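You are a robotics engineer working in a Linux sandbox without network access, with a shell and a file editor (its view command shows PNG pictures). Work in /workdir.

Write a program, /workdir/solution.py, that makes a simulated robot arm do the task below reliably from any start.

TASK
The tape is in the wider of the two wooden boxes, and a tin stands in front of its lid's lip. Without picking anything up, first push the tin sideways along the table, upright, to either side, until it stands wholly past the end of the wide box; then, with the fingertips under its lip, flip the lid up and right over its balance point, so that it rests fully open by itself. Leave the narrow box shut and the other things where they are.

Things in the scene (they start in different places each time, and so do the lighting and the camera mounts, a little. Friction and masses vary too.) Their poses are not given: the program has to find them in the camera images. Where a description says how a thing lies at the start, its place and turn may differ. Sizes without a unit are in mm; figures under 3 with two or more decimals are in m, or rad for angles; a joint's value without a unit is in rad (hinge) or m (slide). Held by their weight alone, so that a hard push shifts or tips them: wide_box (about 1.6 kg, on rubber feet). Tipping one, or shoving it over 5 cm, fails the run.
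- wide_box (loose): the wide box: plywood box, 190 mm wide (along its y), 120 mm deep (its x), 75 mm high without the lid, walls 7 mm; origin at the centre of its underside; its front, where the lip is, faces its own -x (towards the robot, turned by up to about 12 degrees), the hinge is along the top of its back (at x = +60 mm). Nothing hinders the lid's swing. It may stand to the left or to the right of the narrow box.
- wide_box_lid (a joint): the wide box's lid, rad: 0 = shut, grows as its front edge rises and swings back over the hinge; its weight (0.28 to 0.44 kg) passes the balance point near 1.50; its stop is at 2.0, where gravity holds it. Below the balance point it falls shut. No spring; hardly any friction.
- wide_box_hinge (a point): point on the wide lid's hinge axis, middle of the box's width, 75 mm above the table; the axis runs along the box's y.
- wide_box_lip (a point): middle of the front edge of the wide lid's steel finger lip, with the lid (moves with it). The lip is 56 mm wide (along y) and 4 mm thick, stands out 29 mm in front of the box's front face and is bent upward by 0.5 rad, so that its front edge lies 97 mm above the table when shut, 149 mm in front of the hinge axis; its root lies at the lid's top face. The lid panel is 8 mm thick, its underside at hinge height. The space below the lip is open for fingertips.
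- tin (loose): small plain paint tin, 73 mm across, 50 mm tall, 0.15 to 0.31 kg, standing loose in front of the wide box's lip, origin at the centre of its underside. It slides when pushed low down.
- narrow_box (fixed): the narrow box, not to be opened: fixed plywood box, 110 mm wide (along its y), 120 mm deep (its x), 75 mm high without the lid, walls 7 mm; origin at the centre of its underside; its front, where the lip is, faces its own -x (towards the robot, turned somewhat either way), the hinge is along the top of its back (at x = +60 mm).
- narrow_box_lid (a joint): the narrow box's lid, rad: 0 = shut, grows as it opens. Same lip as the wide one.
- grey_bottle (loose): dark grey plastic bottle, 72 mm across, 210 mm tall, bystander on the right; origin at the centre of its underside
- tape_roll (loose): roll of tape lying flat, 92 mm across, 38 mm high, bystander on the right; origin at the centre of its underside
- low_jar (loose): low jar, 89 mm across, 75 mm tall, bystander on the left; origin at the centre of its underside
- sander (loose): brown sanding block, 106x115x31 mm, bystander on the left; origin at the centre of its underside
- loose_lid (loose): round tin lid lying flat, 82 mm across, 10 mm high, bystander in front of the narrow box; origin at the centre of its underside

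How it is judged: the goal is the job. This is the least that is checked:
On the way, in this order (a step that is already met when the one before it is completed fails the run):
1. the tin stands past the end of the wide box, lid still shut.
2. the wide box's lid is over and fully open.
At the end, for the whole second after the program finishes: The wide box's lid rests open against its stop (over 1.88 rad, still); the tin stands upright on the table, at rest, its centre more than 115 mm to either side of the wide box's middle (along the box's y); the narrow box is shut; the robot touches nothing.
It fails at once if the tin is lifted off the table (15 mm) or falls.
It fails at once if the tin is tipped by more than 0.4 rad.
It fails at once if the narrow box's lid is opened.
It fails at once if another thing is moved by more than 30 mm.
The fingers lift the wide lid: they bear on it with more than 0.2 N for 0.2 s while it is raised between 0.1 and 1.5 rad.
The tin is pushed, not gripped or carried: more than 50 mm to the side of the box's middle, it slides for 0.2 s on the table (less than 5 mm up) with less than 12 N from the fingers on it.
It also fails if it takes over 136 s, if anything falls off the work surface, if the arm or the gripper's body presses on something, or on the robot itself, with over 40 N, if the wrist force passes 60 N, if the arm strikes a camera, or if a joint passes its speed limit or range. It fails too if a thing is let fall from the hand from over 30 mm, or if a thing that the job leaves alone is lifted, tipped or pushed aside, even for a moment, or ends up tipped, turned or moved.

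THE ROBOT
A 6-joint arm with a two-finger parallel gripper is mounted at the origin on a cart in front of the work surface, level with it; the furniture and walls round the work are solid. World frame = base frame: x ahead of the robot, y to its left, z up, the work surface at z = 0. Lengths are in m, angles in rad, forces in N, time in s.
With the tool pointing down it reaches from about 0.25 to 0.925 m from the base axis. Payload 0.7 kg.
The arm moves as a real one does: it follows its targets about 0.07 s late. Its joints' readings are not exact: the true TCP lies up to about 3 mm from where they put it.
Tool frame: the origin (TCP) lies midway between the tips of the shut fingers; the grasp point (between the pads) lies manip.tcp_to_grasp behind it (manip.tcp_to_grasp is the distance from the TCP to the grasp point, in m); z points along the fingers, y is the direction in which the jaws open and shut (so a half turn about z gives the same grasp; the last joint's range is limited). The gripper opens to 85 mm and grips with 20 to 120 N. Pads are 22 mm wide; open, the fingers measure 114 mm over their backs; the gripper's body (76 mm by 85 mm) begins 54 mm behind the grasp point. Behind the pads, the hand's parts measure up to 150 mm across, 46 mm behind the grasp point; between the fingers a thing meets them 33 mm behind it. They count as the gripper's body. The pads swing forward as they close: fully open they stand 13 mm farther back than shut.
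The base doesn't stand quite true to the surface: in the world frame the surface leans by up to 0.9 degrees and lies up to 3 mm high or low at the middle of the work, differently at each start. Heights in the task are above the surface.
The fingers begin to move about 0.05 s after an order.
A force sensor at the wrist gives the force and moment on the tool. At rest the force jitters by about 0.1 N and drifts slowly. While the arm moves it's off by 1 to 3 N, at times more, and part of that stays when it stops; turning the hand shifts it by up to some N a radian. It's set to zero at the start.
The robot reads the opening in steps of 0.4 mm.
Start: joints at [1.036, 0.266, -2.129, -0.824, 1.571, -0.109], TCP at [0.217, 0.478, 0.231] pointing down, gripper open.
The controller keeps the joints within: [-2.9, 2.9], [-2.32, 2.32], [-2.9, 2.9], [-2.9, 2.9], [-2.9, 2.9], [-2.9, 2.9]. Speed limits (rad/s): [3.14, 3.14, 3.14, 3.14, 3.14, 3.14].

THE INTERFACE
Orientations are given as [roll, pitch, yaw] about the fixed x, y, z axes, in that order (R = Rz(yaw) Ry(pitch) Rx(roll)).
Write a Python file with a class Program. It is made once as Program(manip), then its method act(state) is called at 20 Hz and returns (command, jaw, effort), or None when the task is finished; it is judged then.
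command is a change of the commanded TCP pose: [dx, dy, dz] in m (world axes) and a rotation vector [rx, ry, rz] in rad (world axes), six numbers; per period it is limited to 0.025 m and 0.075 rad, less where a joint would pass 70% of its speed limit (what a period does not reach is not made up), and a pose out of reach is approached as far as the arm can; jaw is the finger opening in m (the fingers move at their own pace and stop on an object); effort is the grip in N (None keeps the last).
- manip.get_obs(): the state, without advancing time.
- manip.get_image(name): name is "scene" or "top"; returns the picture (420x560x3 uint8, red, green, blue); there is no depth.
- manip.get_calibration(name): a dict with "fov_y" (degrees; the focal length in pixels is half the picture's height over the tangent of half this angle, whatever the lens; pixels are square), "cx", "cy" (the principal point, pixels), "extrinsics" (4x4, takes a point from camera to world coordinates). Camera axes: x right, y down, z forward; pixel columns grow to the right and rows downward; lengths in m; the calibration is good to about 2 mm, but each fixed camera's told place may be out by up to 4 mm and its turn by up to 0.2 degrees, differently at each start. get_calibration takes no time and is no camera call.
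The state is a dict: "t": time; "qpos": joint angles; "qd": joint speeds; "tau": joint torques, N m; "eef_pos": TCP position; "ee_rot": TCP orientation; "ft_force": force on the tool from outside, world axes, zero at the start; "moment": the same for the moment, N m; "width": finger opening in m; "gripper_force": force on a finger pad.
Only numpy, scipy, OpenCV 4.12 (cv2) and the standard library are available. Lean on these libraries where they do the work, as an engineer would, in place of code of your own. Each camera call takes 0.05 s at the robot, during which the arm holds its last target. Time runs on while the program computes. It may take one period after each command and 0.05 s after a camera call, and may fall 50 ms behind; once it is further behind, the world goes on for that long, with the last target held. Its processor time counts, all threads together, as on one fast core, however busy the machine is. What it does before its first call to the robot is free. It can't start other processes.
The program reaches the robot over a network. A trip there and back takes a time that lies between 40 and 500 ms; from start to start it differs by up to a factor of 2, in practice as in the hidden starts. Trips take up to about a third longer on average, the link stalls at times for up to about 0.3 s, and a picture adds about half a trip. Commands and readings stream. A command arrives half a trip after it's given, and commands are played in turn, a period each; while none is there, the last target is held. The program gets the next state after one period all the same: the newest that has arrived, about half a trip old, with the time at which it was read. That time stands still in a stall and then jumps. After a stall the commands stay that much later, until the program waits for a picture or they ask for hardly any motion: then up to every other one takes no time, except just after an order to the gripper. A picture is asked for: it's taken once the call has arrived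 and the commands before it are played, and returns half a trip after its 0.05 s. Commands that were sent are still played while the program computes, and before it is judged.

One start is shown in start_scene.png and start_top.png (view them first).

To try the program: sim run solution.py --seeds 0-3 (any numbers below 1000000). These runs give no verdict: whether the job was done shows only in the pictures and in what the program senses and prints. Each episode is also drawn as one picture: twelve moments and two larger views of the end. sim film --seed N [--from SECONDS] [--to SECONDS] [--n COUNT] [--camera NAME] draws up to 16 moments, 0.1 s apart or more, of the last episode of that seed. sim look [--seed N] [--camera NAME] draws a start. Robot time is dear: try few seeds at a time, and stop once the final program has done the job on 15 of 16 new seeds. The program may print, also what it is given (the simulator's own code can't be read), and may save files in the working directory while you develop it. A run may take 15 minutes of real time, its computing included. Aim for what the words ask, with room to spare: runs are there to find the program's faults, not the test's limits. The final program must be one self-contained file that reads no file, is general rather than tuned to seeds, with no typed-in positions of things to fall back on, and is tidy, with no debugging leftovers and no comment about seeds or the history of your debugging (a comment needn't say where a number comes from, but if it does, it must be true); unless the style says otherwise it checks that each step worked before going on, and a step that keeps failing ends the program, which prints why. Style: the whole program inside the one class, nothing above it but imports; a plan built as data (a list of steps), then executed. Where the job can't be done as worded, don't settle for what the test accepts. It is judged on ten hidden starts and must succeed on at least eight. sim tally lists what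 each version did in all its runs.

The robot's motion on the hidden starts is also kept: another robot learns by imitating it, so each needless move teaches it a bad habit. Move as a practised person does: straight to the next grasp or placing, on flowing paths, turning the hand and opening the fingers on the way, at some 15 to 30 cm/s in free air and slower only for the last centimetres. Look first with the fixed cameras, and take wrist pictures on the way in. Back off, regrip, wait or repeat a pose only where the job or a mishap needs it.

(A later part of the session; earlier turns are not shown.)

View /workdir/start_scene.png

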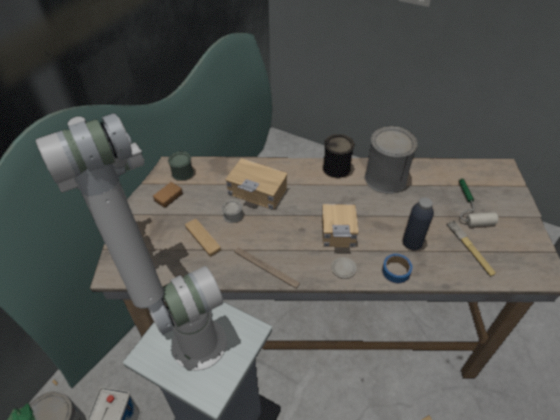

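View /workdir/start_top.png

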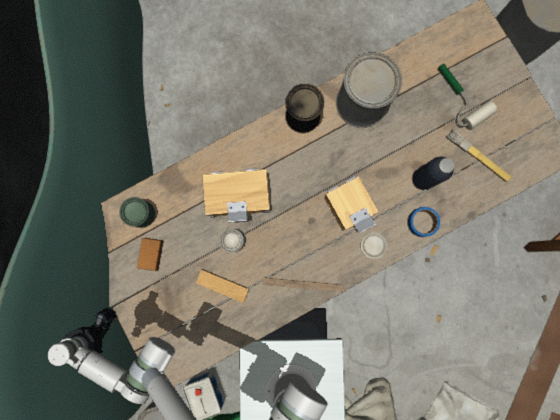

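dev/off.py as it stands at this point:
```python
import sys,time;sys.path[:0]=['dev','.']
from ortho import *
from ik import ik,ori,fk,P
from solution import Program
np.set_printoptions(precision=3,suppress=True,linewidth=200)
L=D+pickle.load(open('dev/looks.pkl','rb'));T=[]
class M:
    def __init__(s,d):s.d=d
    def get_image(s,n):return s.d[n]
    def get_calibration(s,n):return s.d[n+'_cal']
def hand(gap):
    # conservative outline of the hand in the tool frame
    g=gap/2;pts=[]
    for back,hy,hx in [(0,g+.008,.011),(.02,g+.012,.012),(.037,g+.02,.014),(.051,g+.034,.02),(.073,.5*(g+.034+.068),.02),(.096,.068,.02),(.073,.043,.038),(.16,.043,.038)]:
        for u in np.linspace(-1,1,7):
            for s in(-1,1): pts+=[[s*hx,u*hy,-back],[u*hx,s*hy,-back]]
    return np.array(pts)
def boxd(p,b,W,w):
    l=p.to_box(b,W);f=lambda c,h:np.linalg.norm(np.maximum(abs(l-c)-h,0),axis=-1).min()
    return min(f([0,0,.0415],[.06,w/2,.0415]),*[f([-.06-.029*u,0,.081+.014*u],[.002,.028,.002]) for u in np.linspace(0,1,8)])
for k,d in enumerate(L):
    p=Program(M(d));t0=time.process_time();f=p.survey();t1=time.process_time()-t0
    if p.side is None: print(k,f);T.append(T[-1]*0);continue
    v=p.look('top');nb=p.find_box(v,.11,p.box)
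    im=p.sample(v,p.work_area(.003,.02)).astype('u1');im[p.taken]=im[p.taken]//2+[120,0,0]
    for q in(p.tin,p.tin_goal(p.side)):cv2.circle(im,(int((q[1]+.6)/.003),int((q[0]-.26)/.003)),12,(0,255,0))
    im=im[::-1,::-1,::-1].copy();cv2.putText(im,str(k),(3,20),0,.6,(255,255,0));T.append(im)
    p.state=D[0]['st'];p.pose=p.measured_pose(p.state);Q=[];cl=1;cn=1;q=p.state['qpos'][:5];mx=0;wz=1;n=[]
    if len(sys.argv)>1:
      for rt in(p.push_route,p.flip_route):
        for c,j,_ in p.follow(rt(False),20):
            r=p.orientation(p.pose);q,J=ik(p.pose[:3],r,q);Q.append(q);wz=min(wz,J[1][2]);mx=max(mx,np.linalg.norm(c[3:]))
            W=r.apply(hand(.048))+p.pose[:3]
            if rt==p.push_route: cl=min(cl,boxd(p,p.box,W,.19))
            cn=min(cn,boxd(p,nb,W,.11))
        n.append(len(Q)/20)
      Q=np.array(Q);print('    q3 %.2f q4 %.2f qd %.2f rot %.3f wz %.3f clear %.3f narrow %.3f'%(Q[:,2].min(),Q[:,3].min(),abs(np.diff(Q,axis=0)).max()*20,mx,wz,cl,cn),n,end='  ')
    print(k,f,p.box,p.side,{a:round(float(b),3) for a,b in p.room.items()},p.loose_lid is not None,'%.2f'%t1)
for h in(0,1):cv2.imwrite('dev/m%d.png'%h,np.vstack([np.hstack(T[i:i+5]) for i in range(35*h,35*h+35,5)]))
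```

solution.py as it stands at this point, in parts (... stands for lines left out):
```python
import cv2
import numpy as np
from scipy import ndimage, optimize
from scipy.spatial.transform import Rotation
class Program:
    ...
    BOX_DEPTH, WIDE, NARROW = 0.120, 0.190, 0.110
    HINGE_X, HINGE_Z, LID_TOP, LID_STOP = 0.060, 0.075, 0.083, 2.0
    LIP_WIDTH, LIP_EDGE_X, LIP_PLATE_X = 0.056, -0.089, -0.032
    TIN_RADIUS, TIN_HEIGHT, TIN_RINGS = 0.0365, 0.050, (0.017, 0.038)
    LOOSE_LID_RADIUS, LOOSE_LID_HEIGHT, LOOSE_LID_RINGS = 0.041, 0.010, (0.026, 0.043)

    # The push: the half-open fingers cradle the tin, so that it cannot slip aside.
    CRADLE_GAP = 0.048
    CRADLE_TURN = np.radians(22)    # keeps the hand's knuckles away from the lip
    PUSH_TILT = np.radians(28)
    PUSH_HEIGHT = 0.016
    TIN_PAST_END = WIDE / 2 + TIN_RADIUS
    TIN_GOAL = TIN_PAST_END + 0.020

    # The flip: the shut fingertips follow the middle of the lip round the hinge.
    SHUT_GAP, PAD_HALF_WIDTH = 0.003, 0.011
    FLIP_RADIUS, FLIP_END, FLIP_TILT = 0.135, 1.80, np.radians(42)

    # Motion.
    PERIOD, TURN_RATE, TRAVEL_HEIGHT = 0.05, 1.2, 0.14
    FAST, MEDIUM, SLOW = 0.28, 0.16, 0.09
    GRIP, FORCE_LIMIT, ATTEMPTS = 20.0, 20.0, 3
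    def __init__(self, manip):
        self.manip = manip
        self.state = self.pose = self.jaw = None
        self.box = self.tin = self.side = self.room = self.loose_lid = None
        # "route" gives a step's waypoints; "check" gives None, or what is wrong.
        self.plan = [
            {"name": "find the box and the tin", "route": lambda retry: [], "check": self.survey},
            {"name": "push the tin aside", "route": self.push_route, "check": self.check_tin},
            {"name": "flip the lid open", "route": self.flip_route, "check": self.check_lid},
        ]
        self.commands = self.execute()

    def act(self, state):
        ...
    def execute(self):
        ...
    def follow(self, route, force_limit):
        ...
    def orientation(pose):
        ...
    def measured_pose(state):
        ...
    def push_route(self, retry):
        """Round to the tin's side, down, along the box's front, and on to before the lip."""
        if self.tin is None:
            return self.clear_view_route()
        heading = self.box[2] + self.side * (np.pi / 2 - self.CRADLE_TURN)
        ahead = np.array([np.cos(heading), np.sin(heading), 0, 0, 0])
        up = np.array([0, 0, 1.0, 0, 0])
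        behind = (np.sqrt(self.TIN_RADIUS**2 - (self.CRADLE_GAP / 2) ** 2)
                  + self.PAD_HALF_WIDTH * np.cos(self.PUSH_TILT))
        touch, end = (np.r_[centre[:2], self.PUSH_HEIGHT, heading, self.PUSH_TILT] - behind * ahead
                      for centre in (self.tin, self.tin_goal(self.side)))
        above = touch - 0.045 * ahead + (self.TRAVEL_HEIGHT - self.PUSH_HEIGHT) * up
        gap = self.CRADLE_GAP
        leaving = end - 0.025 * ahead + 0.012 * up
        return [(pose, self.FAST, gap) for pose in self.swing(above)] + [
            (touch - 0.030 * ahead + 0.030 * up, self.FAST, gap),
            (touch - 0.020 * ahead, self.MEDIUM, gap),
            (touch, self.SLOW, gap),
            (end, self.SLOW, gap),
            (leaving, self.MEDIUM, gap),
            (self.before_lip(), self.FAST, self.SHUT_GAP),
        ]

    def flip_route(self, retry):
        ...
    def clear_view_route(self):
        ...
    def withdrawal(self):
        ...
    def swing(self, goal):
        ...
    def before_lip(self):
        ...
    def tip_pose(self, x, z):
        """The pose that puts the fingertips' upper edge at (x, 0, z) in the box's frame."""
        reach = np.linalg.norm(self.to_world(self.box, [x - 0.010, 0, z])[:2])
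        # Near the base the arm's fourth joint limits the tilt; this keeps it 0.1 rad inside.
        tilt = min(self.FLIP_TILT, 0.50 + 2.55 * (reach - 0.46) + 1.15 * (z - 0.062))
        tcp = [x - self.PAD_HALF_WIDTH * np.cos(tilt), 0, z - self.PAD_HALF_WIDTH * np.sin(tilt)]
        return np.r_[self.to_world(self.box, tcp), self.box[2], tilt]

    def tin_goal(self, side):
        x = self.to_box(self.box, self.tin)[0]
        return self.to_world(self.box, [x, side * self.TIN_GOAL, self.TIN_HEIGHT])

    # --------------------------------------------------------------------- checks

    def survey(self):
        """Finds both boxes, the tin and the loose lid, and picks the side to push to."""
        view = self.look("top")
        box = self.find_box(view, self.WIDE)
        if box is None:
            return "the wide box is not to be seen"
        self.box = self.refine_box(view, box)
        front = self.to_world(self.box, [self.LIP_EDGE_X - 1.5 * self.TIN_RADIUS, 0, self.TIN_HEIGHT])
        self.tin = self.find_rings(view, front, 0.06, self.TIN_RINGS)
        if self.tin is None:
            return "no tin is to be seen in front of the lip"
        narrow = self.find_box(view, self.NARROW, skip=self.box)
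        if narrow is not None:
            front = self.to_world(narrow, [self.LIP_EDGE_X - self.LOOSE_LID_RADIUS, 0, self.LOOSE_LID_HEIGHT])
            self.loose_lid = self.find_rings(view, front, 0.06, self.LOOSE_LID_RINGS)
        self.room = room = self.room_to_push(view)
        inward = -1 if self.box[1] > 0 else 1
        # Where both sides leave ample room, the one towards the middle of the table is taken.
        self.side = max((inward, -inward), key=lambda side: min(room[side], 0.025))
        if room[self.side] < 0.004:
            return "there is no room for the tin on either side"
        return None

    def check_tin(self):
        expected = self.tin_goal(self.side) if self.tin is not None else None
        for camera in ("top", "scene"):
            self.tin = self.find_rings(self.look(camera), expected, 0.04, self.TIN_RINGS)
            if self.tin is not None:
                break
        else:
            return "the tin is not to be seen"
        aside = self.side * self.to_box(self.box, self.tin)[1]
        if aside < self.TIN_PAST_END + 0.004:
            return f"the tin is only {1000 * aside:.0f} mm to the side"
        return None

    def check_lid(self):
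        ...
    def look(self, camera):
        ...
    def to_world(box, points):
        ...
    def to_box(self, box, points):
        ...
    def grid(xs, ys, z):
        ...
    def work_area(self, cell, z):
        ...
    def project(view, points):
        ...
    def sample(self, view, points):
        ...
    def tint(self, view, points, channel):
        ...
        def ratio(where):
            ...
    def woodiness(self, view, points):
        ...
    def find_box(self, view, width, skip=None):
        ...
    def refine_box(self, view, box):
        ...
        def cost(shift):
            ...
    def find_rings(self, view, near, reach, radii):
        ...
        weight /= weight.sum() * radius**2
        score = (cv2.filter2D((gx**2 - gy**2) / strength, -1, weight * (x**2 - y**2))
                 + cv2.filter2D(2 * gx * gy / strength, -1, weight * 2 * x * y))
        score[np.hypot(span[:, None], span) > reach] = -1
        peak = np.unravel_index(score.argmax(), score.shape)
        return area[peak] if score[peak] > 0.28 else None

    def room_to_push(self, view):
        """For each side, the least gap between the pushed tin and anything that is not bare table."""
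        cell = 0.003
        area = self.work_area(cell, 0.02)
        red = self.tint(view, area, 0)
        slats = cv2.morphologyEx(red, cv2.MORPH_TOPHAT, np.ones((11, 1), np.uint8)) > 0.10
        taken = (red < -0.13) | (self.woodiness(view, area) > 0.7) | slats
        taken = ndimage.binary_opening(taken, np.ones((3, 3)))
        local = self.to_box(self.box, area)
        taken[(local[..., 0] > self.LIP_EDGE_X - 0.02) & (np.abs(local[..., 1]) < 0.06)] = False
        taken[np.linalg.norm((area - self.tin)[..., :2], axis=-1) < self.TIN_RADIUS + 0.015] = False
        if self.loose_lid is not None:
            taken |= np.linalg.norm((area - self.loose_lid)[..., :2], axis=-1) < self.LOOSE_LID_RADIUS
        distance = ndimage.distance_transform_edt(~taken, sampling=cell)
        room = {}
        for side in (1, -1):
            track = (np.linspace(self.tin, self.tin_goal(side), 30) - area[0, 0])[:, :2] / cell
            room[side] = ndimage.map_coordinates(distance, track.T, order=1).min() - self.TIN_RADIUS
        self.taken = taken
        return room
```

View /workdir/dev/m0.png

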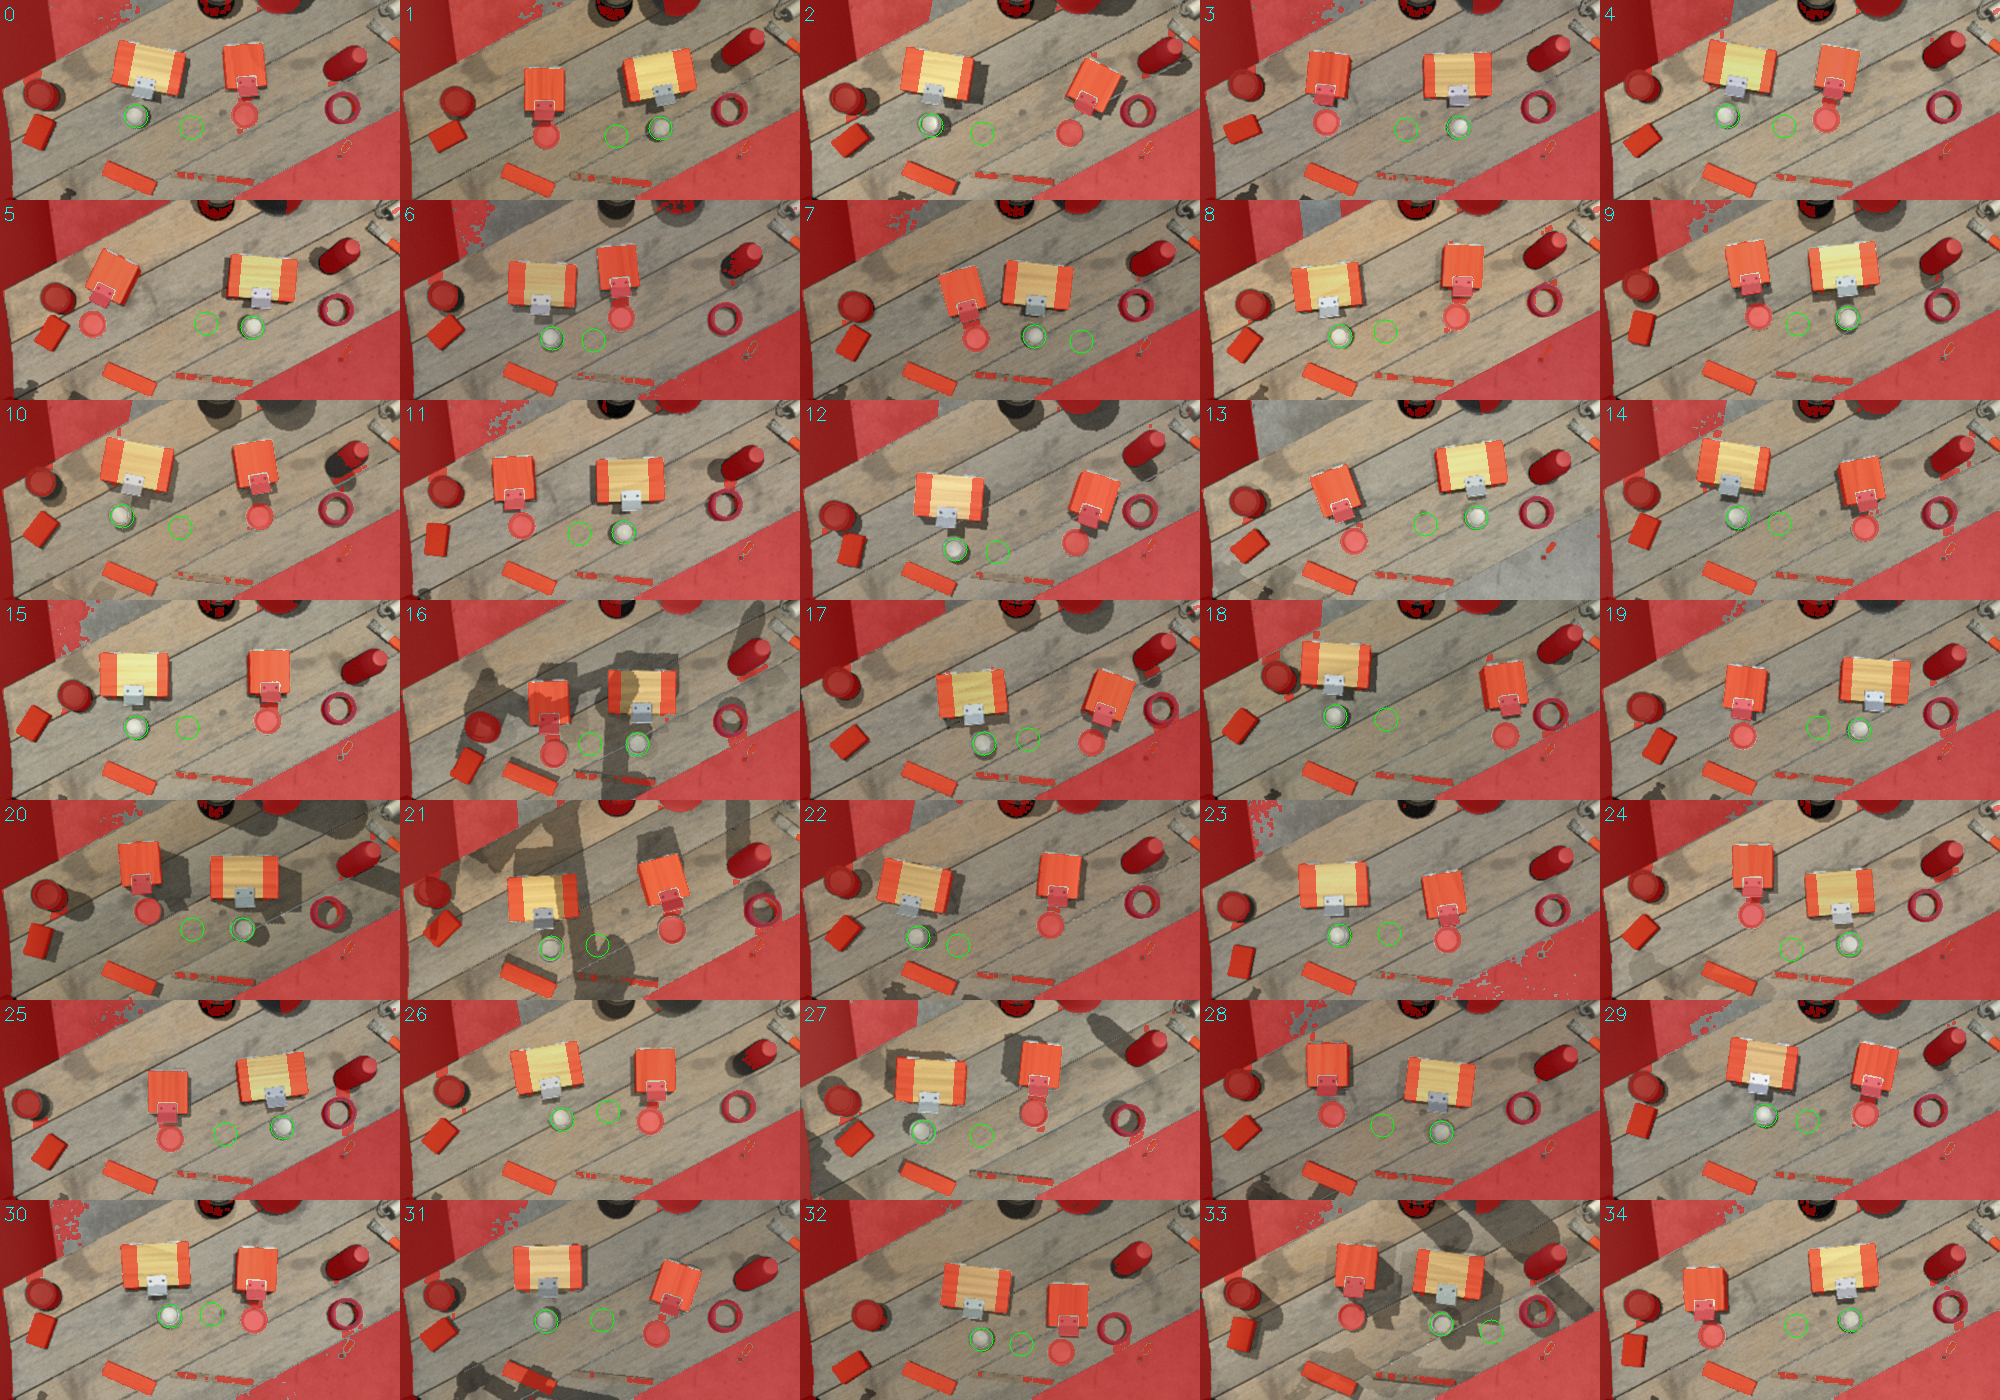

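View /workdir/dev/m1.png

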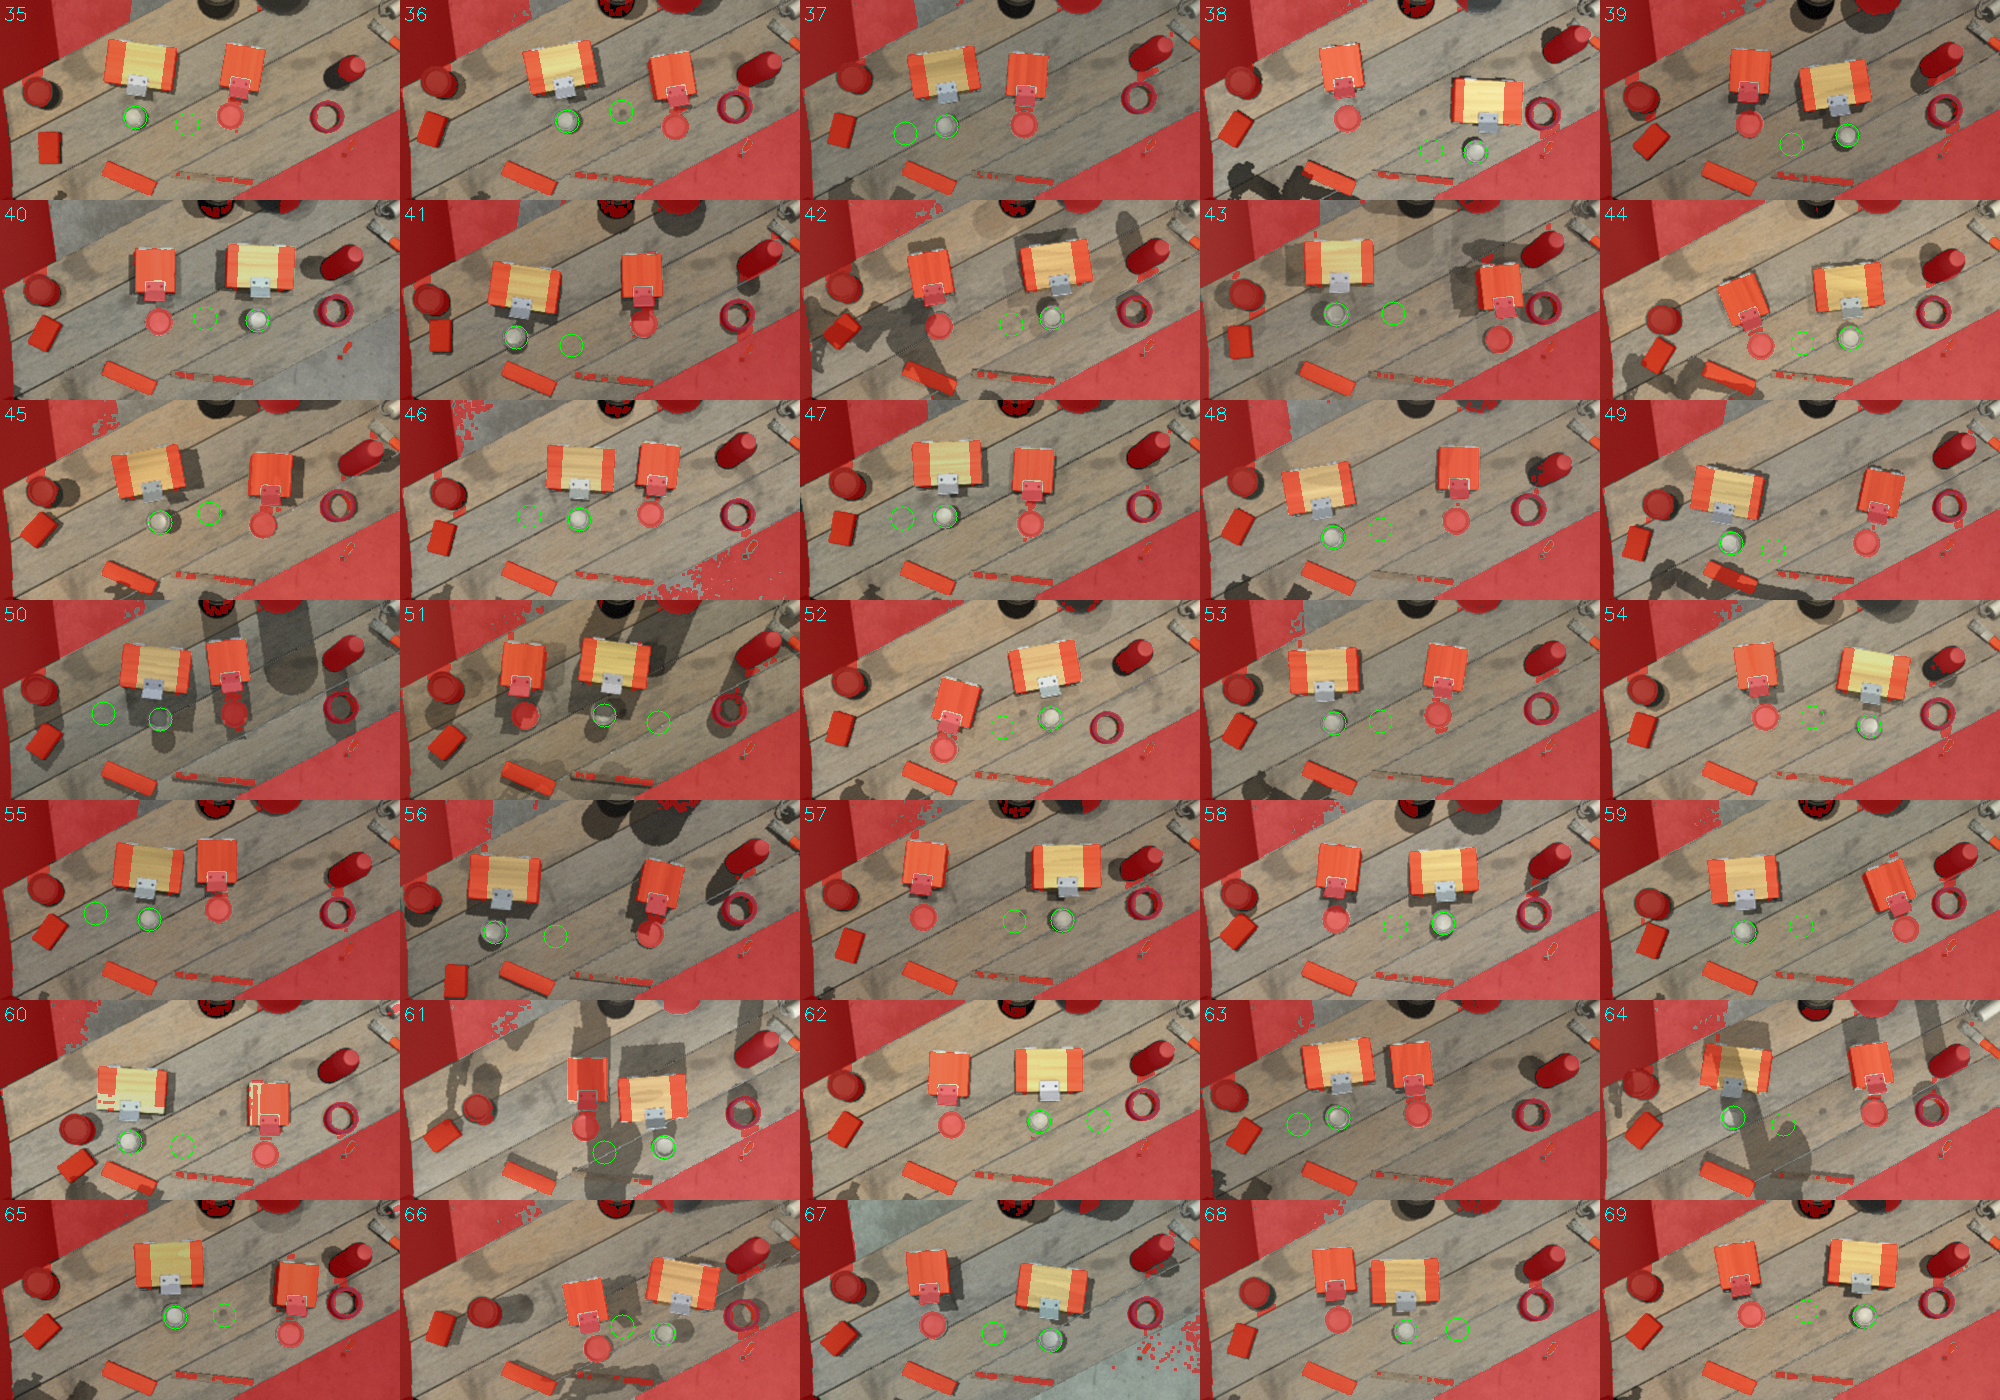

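```bash
cd /workdir; python3 - <<'E'
s=open('solution.py').read()
def rep(a,b):
    global s
    assert a in s,a
    s=s.replace(a,b)
rep("CRADLE_GAP = 0.048","CRADLE_GAP = 0.052")
rep("np.radians(22)","np.radians(27)")
rep("    TIN_GOAL = TIN_PAST_END + 0.020\n","")
rep("self.side = self.room = self.loose_lid = None","self.goal = self.side = self.loose_lid = None")
rep("(self.tin, self.tin_goal(self.side)))","(self.tin, self.goal))")
a=s.index("    def tin_goal");b=s.index("    # ------",a);s=s[:a]+s[b:]
a=s.index("        self.room = room");b=s.index("    def check_tin")
s=s[:a]+'''        room, self.side, self.goal = self.choose_push(view)
        if room < 0.003:
            return "there is no room for the tin on either side"
        return None

'''+s[b:]
rep("        expected = self.tin_goal(self.side) if self.tin is not None else None\n","")
rep("expected, 0.04","self.goal, 0.04")
a=s.index("    def room_to_push")
s=s[:a]+'''    def clutter(self, view, area):
        """Where on the area the tin must not go: other things, and off the table."""
        red = self.tint(view, area, 0)
        ridges = (cv2.morphologyEx(red, cv2.MORPH_TOPHAT, np.ones((11, 1), np.uint8)) > 0.07) & (red > 0.04)
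        taken = (ndimage.binary_opening((red < -0.13) | (self.woodiness(view, area) > 0.7), np.ones((3, 3)))
                 | ndimage.binary_opening(ridges, np.ones((2, 14)))           # slats on the table
                 | ndimage.binary_opening(red < -0.085, np.ones((24, 24))))   # the floor
        local = self.to_box(self.box, area)
        taken[(local[..., 0] > self.LIP_EDGE_X - 0.02) & (np.abs(local[..., 1]) < 0.06)] = False
        taken[np.linalg.norm((area - self.tin)[..., :2], axis=-1) < self.TIN_RADIUS + 0.015] = False
        if self.loose_lid is not None:
            taken |= np.linalg.norm((area - self.loose_lid)[..., :2], axis=-1) < self.LOOSE_LID_RADIUS
        return taken

    def choose_push(self, view):
        """The (room, side, goal) of the best push: straight, long and towards the table's middle
        where that leaves ample room round the tin, else the one that leaves the most."""
        cell = 0.003
        area = self.work_area(cell, 0.02)
        distance = ndimage.distance_transform_edt(~self.clutter(view, area), sampling=cell)
        x = self.to_box(self.box, self.tin)[0]
        inward = -1 if self.box[1] > 0 else 1
        pushes = []
        for spare, slant in ((0.022, 0), (0.022, -0.015), (0.015, 0), (0.015, -0.015), (0.015, 0.012)):
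            for side in (inward, -inward):
                goal = self.to_world(self.box, [x + slant, side * (self.TIN_PAST_END + spare), self.TIN_HEIGHT])
                track = (np.linspace(self.tin, goal, 30) - area[0, 0])[:, :2] / cell
                room = ndimage.map_coordinates(distance, track.T, order=1).min() - self.TIN_RADIUS
                pushes.append((room, side, goal))
        return max(pushes, key=lambda push: min(push[0], 0.022))
'''
open('solution.py','w').write(s)
s=open('dev/off.py').read()
rep("im[p.taken]=im[p.taken]//2","tk=p.clutter(v,p.work_area(.003,.02));im[tk]=im[tk]//2")
rep("p.tin_goal(p.side)","p.goal");rep("hand(.048)","hand(p.CRADLE_GAP)")
rep("{a:round(float(b),3) for a,b in p.room.items()}","'%.3f'%p.choose_push(v)[0],p.to_box(p.box,p.goal)[:2]")
open('dev/off.py','w').write(s)
E
python3 dev/off.py 1 | cut -c1-175
cat > dev/trial.py <<'E'
import sys,pickle,os,numpy as np
sys.path.insert(0,'/workdir')
import solution
class Program(solution.Program):
    def __init__(s,m):
        super().__init__(m); s.log=[]; s.views=[]
    def look(s,c):
        v=super().look(c); s.views.append((c,v[0].astype('u1'),v[1],s.state['t'])); return v
    def check_tin(s):
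        r=super().check_tin()
        print('t %.1f'%s.state['t'],'box',s.box.round(3),'side',s.side,'goal',s.to_box(s.box,s.goal).round(3),'tin',None if s.tin is None else s.to_box(s.box,s.tin).round(3),[v[0] for v in s.views],'pose err',(s.measured_pose(s.manip.get_obs())-s.pose).round(3))
        return r
    def act(s,st):
        r=super().act(st); s.log.append((st,s.pose))
        if r is None: pickle.dump((s.log,s.views,s.box,s.goal),open('/workdir/runs/%+.3f_%+.3f.pkl'%tuple(s.box[:2]),'wb'))
        return r
E
mkdir -p runs
```

View /workdir/dev/m1.png

```text
    q3 -2.45 q4 -2.58 qd 1.05 rot 0.060 wz 0.112 clear 0.015 narrow 0.166 [6.15, 9.45]  0 None [ 0.643  0.146 -0.197] -1 0.046 [-0.139 -0.154] True 0.20
    q3 -2.52 q4 -2.49 qd 1.25 rot 0.060 wz 0.127 clear 0.025 narrow 0.083 [6.85, 10.15]  1 None [ 0.624 -0.172  0.18 ] 1 0.053 [-0.149  0.153] True 0.19
    q3 -2.47 q4 -2.58 qd 1.07 rot 0.060 wz 0.113 clear 0.018 narrow 0.301 [6.0, 9.3]  2 None [ 0.625  0.179 -0.165] -1 0.047 [-0.142 -0.153] True 0.18
    q3 -2.57 q4 -2.64 qd 1.08 rot 0.060 wz 0.117 clear 0.021 narrow 0.095 [7.05, 10.35]  3 None [ 0.622 -0.167  0.033] 1 0.052 [-0.145  0.153] True 0.19
    q3 -2.42 q4 -2.53 qd 1.05 rot 0.060 wz 0.113 clear 0.019 narrow 0.157 [6.2, 9.5]  4 None [ 0.648  0.171 -0.172] -1 0.046 [-0.143 -0.153] True 0.20
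    q3 -2.58 q4 -2.70 qd 1.02 rot 0.060 wz 0.113 clear 0.013 narrow 0.112 [6.75, 10.05]  5 None [ 0.613 -0.181 -0.09 ] 1 0.043 [-0.137  0.153] True 0.20
    q3 -2.61 q4 -2.69 qd 1.07 rot 0.060 wz 0.120 clear 0.025 narrow 0.140 [5.55, 8.85]  6 None [ 0.596  0.165 -0.048] -1 0.030 [-0.149 -0.153] True 0.19
    q3 -2.67 q4 -2.80 qd 1.25 rot 0.060 wz 0.132 clear 0.019 narrow 0.034 [5.9, 9.2]  7 None [ 0.594 -0.109 -0.109] -1 0.043 [-0.144 -0.153] True 0.19
    q3 -2.59 q4 -2.73 qd 1.03 rot 0.060 wz 0.115 clear 0.018 narrow 0.238 [5.55, 8.85]  8 None [0.588 0.209 0.114] -1 0.048 [-0.142 -0.153] True 0.19
    q3 -2.52 q4 -2.62 qd 1.15 rot 0.060 wz 0.115 clear 0.021 narrow 0.084 [6.85, 10.15]  9 None [ 0.648 -0.126  0.109] 1 0.038 [-0.145  0.153] True 0.19
    q3 -2.41 q4 -2.49 qd 1.06 rot 0.060 wz 0.114 clear 0.023 narrow 0.229 [6.3, 9.6]  10 None [ 0.649  0.179 -0.189] -1 0.053 [-0.147 -0.153] True 0.17
    q3 -2.67 q4 -2.72 qd 1.18 rot 0.060 wz 0.127 clear 0.022 narrow 0.103 [6.25, 9.55]  11 None [ 0.608 -0.088  0.025] 1 0.051 [-0.146  0.153] True 0.18
    q3 -2.71 q4 -2.68 qd 1.17 rot 0.060 wz 0.146 clear 0.024 narrow 0.274 [5.6, 8.9]  12 None [ 0.563  0.146 -0.084] -1 0.028 [-0.149 -0.153] True 0.16
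    q3 -2.42 q4 -2.38 qd 1.23 rot 0.060 wz 0.126 clear 0.019 narrow 0.082 [7.25, 10.55]  13 None [ 0.649 -0.208  0.139] 1 0.047 [-0.143  0.153] True 0.18
    q3 -2.40 q4 -2.49 qd 1.05 rot 0.060 wz 0.113 clear 0.017 narrow 0.236 [5.65, 8.95]  14 None [ 0.651  0.189 -0.154] -1 0.043 [-0.141 -0.153] True 0.18
    q3 -2.51 q4 -2.69 qd 0.94 rot 0.060 wz 0.107 clear 0.022 narrow 0.239 [5.85, 9.15]  15 None [ 0.623  0.187 -0.005] -1 0.050 [-0.146 -0.154] True 0.16
    q3 -2.75 q4 -2.70 qd 1.26 rot 0.060 wz 0.147 clear 0.024 narrow 0.079 [6.5, 9.8]  16 None [ 0.574 -0.123 -0.006] 1 0.034 [-0.148  0.153] True 0.17
    q3 -2.75 q4 -2.85 qd 1.40 rot 0.060 wz 0.150 clear 0.019 narrow 0.214 [5.5, 8.8]  17 None [0.57  0.078 0.092] -1 0.045 [-0.143 -0.153] True 0.17
    q3 -2.42 q4 -2.59 qd 0.99 rot 0.060 wz 0.108 clear 0.018 narrow 0.323 [5.85, 9.15]  18 None [ 0.652  0.184 -0.065] -1 0.047 [-0.142 -0.153] True 0.17
    q3 -2.57 q4 -2.66 qd 1.07 rot 0.060 wz 0.116 clear 0.015 narrow 0.085 [6.65, 9.95]  19 None [ 0.606 -0.217 -0.07 ] 1 0.043 [-0.139  0.153] True 0.17
    q3 -2.62 q4 -2.70 qd 1.05 rot 0.060 wz 0.116 clear 0.022 narrow 0.101 [6.75, 10.05]  20 None [ 0.618 -0.13  -0.002] 1 0.049 [-0.146  0.153] True 0.17
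    q3 -2.70 q4 -2.73 qd 1.21 rot 0.060 wz 0.137 clear 0.029 narrow 0.227 [5.6, 8.9]  21 None [0.568 0.169 0.065] -1 0.047 [-0.153 -0.153] True 0.18
    q3 -2.44 q4 -2.44 qd 1.19 rot 0.060 wz 0.124 clear 0.018 narrow 0.298 [5.65, 8.95]  22 None [ 0.593  0.244 -0.199] -1 0.041 [-0.142 -0.153] True 0.17
    q3 -2.59 q4 -2.72 qd 0.99 rot 0.060 wz 0.116 clear 0.016 narrow 0.151 [5.75, 9.05]  23 None [0.594 0.19  0.042] -1 0.046 [-0.14  -0.153] True 0.17
    q3 -2.75 q4 -2.66 qd 1.08 rot 0.060 wz 0.152 clear 0.024 narrow 0.099 [7.05, 10.35]  24 None [ 0.572 -0.115  0.08 ] 1 0.035 [-0.148  0.154] True 0.17
    q3 -2.50 q4 -2.47 qd 1.27 rot 0.060 wz 0.127 clear 0.020 narrow 0.080 [7.55, 10.85]  25 None [ 0.617 -0.21   0.125] 1 0.049 [-0.144  0.153] True 0.17
    q3 -2.50 q4 -2.77 qd 0.98 rot 0.060 wz 0.104 clear 0.022 narrow 0.126 [5.55, 8.85]  26 None [0.643 0.149 0.176] -1 0.052 [-0.146 -0.153] True 0.17
    q3 -2.53 q4 -2.65 qd 0.95 rot 0.060 wz 0.112 clear 0.017 narrow 0.199 [6.1, 9.4]  27 None [ 0.605  0.198 -0.058] -1 0.046 [-0.142 -0.153] True 0.17
    q3 -2.66 q4 -2.75 qd 1.16 rot 0.060 wz 0.125 clear 0.015 narrow 0.113 [6.95, 10.25]  28 None [ 0.603 -0.115 -0.115] 1 0.042 [-0.139  0.154] True 0.18
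    q3 -2.47 q4 -2.67 qd 1.00 rot 0.060 wz 0.107 clear 0.014 narrow 0.188 [5.7, 9.0]  29 None [ 0.654  0.106 -0.147] -1 0.043 [-0.138 -0.153] True 0.17
    q3 -2.49 q4 -2.76 qd 0.96 rot 0.060 wz 0.104 clear 0.019 narrow 0.125 [5.45, 8.75]  30 None [0.652 0.125 0.058] -1 0.047 [-0.143 -0.153] True 0.18
    q3 -2.50 q4 -2.74 qd 0.93 rot 0.060 wz 0.105 clear 0.023 narrow 0.182 [5.95, 9.25]  31 None [0.643 0.149 0.025] -1 0.053 [-0.147 -0.153] True 0.18
    q3 -2.69 q4 -2.73 qd 1.21 rot 0.060 wz 0.140 clear 0.016 narrow 0.116 [5.55, 8.85]  32 None [ 0.584  0.068 -0.119] -1 0.043 [-0.14  -0.153] True 0.17
    q3 -2.58 q4 -2.75 qd 1.07 rot 0.060 wz 0.109 clear 0.017 narrow 0.090 [6.75, 10.05]  33 None [ 0.626 -0.142 -0.127] 1 0.040 [-0.141  0.153] True 0.17
    q3 -2.54 q4 -2.63 qd 1.12 rot 0.060 wz 0.115 clear 0.021 narrow 0.097 [7.0, 10.3]  34 None [ 0.643 -0.128  0.096] 1 0.050 [-0.146  0.153] True 0.17
    q3 -2.43 q4 -2.56 qd 1.01 rot 0.060 wz 0.110 clear 0.023 narrow 0.163 [6.0, 9.3]  35 None [ 0.652  0.169 -0.132] -1 0.054 [-0.147 -0.153] True 0.17
    q3 -2.52 q4 -2.77 qd 1.03 rot 0.060 wz 0.105 clear 0.025 narrow 0.130 [5.85, 9.15]  36 None [0.645 0.111 0.186] -1 0.054 [-0.15  -0.153] True 0.18
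    q3 -2.56 q4 -2.77 qd 1.14 rot 0.060 wz 0.105 clear 0.024 narrow 0.074 [5.35, 8.65]  37 None [0.631 0.159 0.16 ] 1 0.051 [-0.148  0.154] True 0.17
    q3 -2.66 q4 -2.57 qd 1.04 rot 0.060 wz 0.145 clear 0.020 narrow 0.102 [6.9, 10.2]  38 None [ 0.546 -0.253 -0.042] 1 0.025 [-0.144  0.153] True 0.17
    q3 -2.68 q4 -2.63 qd 0.99 rot 0.060 wz 0.140 clear 0.023 narrow 0.089 [7.0, 10.3]  39 None [ 0.595 -0.101  0.155] 1 0.048 [-0.148  0.153] True 0.17
    q3 -2.51 q4 -2.66 qd 1.08 rot 0.060 wz 0.111 clear 0.023 narrow 0.082 [7.0, 10.3]  40 None [ 0.645 -0.175 -0.039] 1 0.051 [-0.148  0.153] True 0.18
    q3 -2.53 q4 -2.57 qd 1.00 rot 0.060 wz 0.121 clear 0.018 narrow 0.225 [6.1, 9.4]  41 None [ 0.585  0.215 -0.144] -1 0.038 [-0.143 -0.153] True 0.17
    q3 -2.46 q4 -2.47 qd 1.19 rot 0.060 wz 0.121 clear 0.020 narrow 0.086 [6.6, 9.9]  42 None [ 0.653 -0.164  0.148] 1 0.048 [-0.145  0.153] True 0.18
    q3 -2.42 q4 -2.64 qd 0.93 rot 0.060 wz 0.105 clear 0.022 narrow 0.280 [6.0, 9.3]  43 None [0.662 0.174 0.027] -1 0.047 [-0.146 -0.153] True 0.17
    q3 -2.67 q4 -2.61 qd 1.03 rot 0.060 wz 0.140 clear 0.020 narrow 0.080 [6.75, 10.05]  44 None [ 0.588 -0.142  0.11 ] 1 0.043 [-0.144  0.153] True 0.17
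    q3 -2.53 q4 -2.77 qd 1.02 rot 0.060 wz 0.105 clear 0.019 narrow 0.152 [5.65, 8.95]  45 None [0.632 0.146 0.189] -1 0.048 [-0.143 -0.153] True 0.18
    q3 -2.57 q4 -2.76 qd 1.14 rot 0.060 wz 0.106 clear 0.016 narrow 0.086 [5.95, 9.25]  46 None [ 0.641  0.053 -0.055] 1 0.045 [-0.14   0.153] True 0.18
    q3 -2.53 q4 -2.71 qd 1.03 rot 0.060 wz 0.104 clear 0.020 narrow 0.087 [5.45, 8.75]  47 None [0.655 0.148 0.042] 1 0.051 [-0.144  0.153] True 0.18
    q3 -2.57 q4 -2.74 qd 1.01 rot 0.060 wz 0.111 clear 0.016 narrow 0.238 [5.55, 8.85]  48 None [0.586 0.232 0.168] -1 0.045 [-0.14  -0.153] True 0.18
    q3 -2.57 q4 -2.55 qd 0.94 rot 0.060 wz 0.132 clear 0.015 narrow 0.304 [5.65, 8.95]  49 None [ 0.571  0.206 -0.17 ] -1 0.028 [-0.139 -0.153] True 0.18
    q3 -2.62 q4 -2.70 qd 1.15 rot 0.060 wz 0.107 clear 0.017 narrow 0.092 [6.0, 9.3]  50 None [ 0.644  0.125 -0.11 ] 1 0.042 [-0.141  0.153] True 0.18
    q3 -2.50 q4 -2.77 qd 0.97 rot 0.060 wz 0.104 clear 0.022 narrow 0.069 [6.05, 9.35]  51 None [ 0.657 -0.044 -0.133] -1 0.044 [-0.146 -0.153] True 0.18
    q3 -2.50 q4 -2.53 qd 1.20 rot 0.060 wz 0.121 clear 0.020 narrow 0.082 [6.9, 10.2]  52 None [ 0.647 -0.131  0.179] 1 0.051 [-0.144  0.153] True 0.16
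    q3 -2.46 q4 -2.66 qd 0.95 rot 0.060 wz 0.106 clear 0.023 narrow 0.191 [5.65, 8.95]  53 None [0.635 0.217 0.055] -1 0.052 [-0.147 -0.153] True 0.18
    q3 -2.53 q4 -2.72 qd 1.05 rot 0.060 wz 0.108 clear 0.023 narrow 0.087 [7.3, 10.6]  54 None [ 0.628 -0.213 -0.169] 1 0.049 [-0.147  0.153] True 0.18
    q3 -2.62 q4 -2.67 qd 1.13 rot 0.060 wz 0.109 clear 0.016 narrow 0.086 [5.8, 9.1]  55 None [ 0.641  0.147 -0.12 ] 1 0.044 [-0.14   0.153] True 0.17
    q3 -2.41 q4 -2.45 qd 1.07 rot 0.060 wz 0.116 clear 0.030 narrow 0.297 [6.2, 9.5]  56 None [ 0.614  0.275 -0.071] -1 0.048 [-0.154 -0.153] True 0.18
    q3 -2.48 q4 -2.56 qd 1.13 rot 0.060 wz 0.115 clear 0.023 narrow 0.102 [6.95, 10.25]  57 None [ 0.647 -0.192  0.016] 1 0.052 [-0.148  0.153] True 0.18
    q3 -2.56 q4 -2.66 qd 1.07 rot 0.060 wz 0.114 clear 0.020 narrow 0.092 [6.7, 10.0]  58 None [ 0.634 -0.127  0.064] 1 0.047 [-0.144  0.153] True 0.16
    q3 -2.58 q4 -2.75 qd 1.02 rot 0.060 wz 0.110 clear 0.022 narrow 0.251 [5.95, 9.25]  59 None [0.611 0.159 0.093] -1 0.049 [-0.146 -0.153] True 0.17
    q3 -2.61 q4 -2.65 qd 0.95 rot 0.060 wz 0.127 clear 0.022 narrow 0.238 [5.9, 9.2]  60 None [ 0.579  0.193 -0.071] -1 0.041 [-0.147 -0.153] True 0.19
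    q3 -2.77 q4 -2.61 qd 1.01 rot 0.060 wz 0.160 clear 0.023 narrow 0.074 [7.3, 10.6]  61 None [ 0.555 -0.154  0.074] 1 0.026 [-0.156  0.153] True 0.18
    q3 -2.55 q4 -2.68 qd 1.08 rot 0.060 wz 0.112 clear 0.016 narrow 0.082 [6.45, 9.75]  62 None [ 0.636 -0.142  0.012] 1 0.043 [-0.14   0.153] True 0.17
    q3 -2.50 q4 -2.71 qd 1.03 rot 0.060 wz 0.104 clear 0.024 narrow 0.069 [5.3, 8.6]  63 None [0.655 0.174 0.139] 1 0.051 [-0.148  0.153] True 0.17
    q3 -2.42 q4 -2.53 qd 1.01 rot 0.060 wz 0.111 clear 0.025 narrow 0.270 [5.9, 9.2]  64 None [ 0.654  0.179 -0.133] -1 0.044 [-0.149 -0.153] True 0.17
    q3 -2.50 q4 -2.77 qd 0.97 rot 0.060 wz 0.104 clear 0.022 narrow 0.173 [5.7, 9.0]  65 None [0.654 0.086 0.05 ] -1 0.052 [-0.147 -0.153] True 0.17
    q3 -2.60 q4 -2.69 qd 1.03 rot 0.060 wz 0.112 clear 0.026 narrow 0.068 [6.6, 9.9]  66 None [ 0.599 -0.241 -0.171] 1 0.015 [-0.163  0.147] True 0.16
    q3 -2.70 q4 -2.74 qd 1.18 rot 0.060 wz 0.134 clear 0.018 narrow 0.104 [7.0, 10.3]  67 None [ 0.583 -0.149 -0.126] 1 0.047 [-0.142  0.153] True 0.16
    q3 -2.66 q4 -2.79 qd 1.21 rot 0.060 wz 0.129 clear 0.016 narrow 0.085 [5.8, 9.1]  68 None [ 0.606 -0.017  0.038] -1 0.043 [-0.14  -0.153] True 0.17
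    q3 -2.47 q4 -2.64 qd 1.06 rot 0.060 wz 0.109 clear 0.020 narrow 0.090 [7.3, 10.6]  69 None [ 0.656 -0.182 -0.088] 1 0.047 [-0.144  0.153] True 0.17
```

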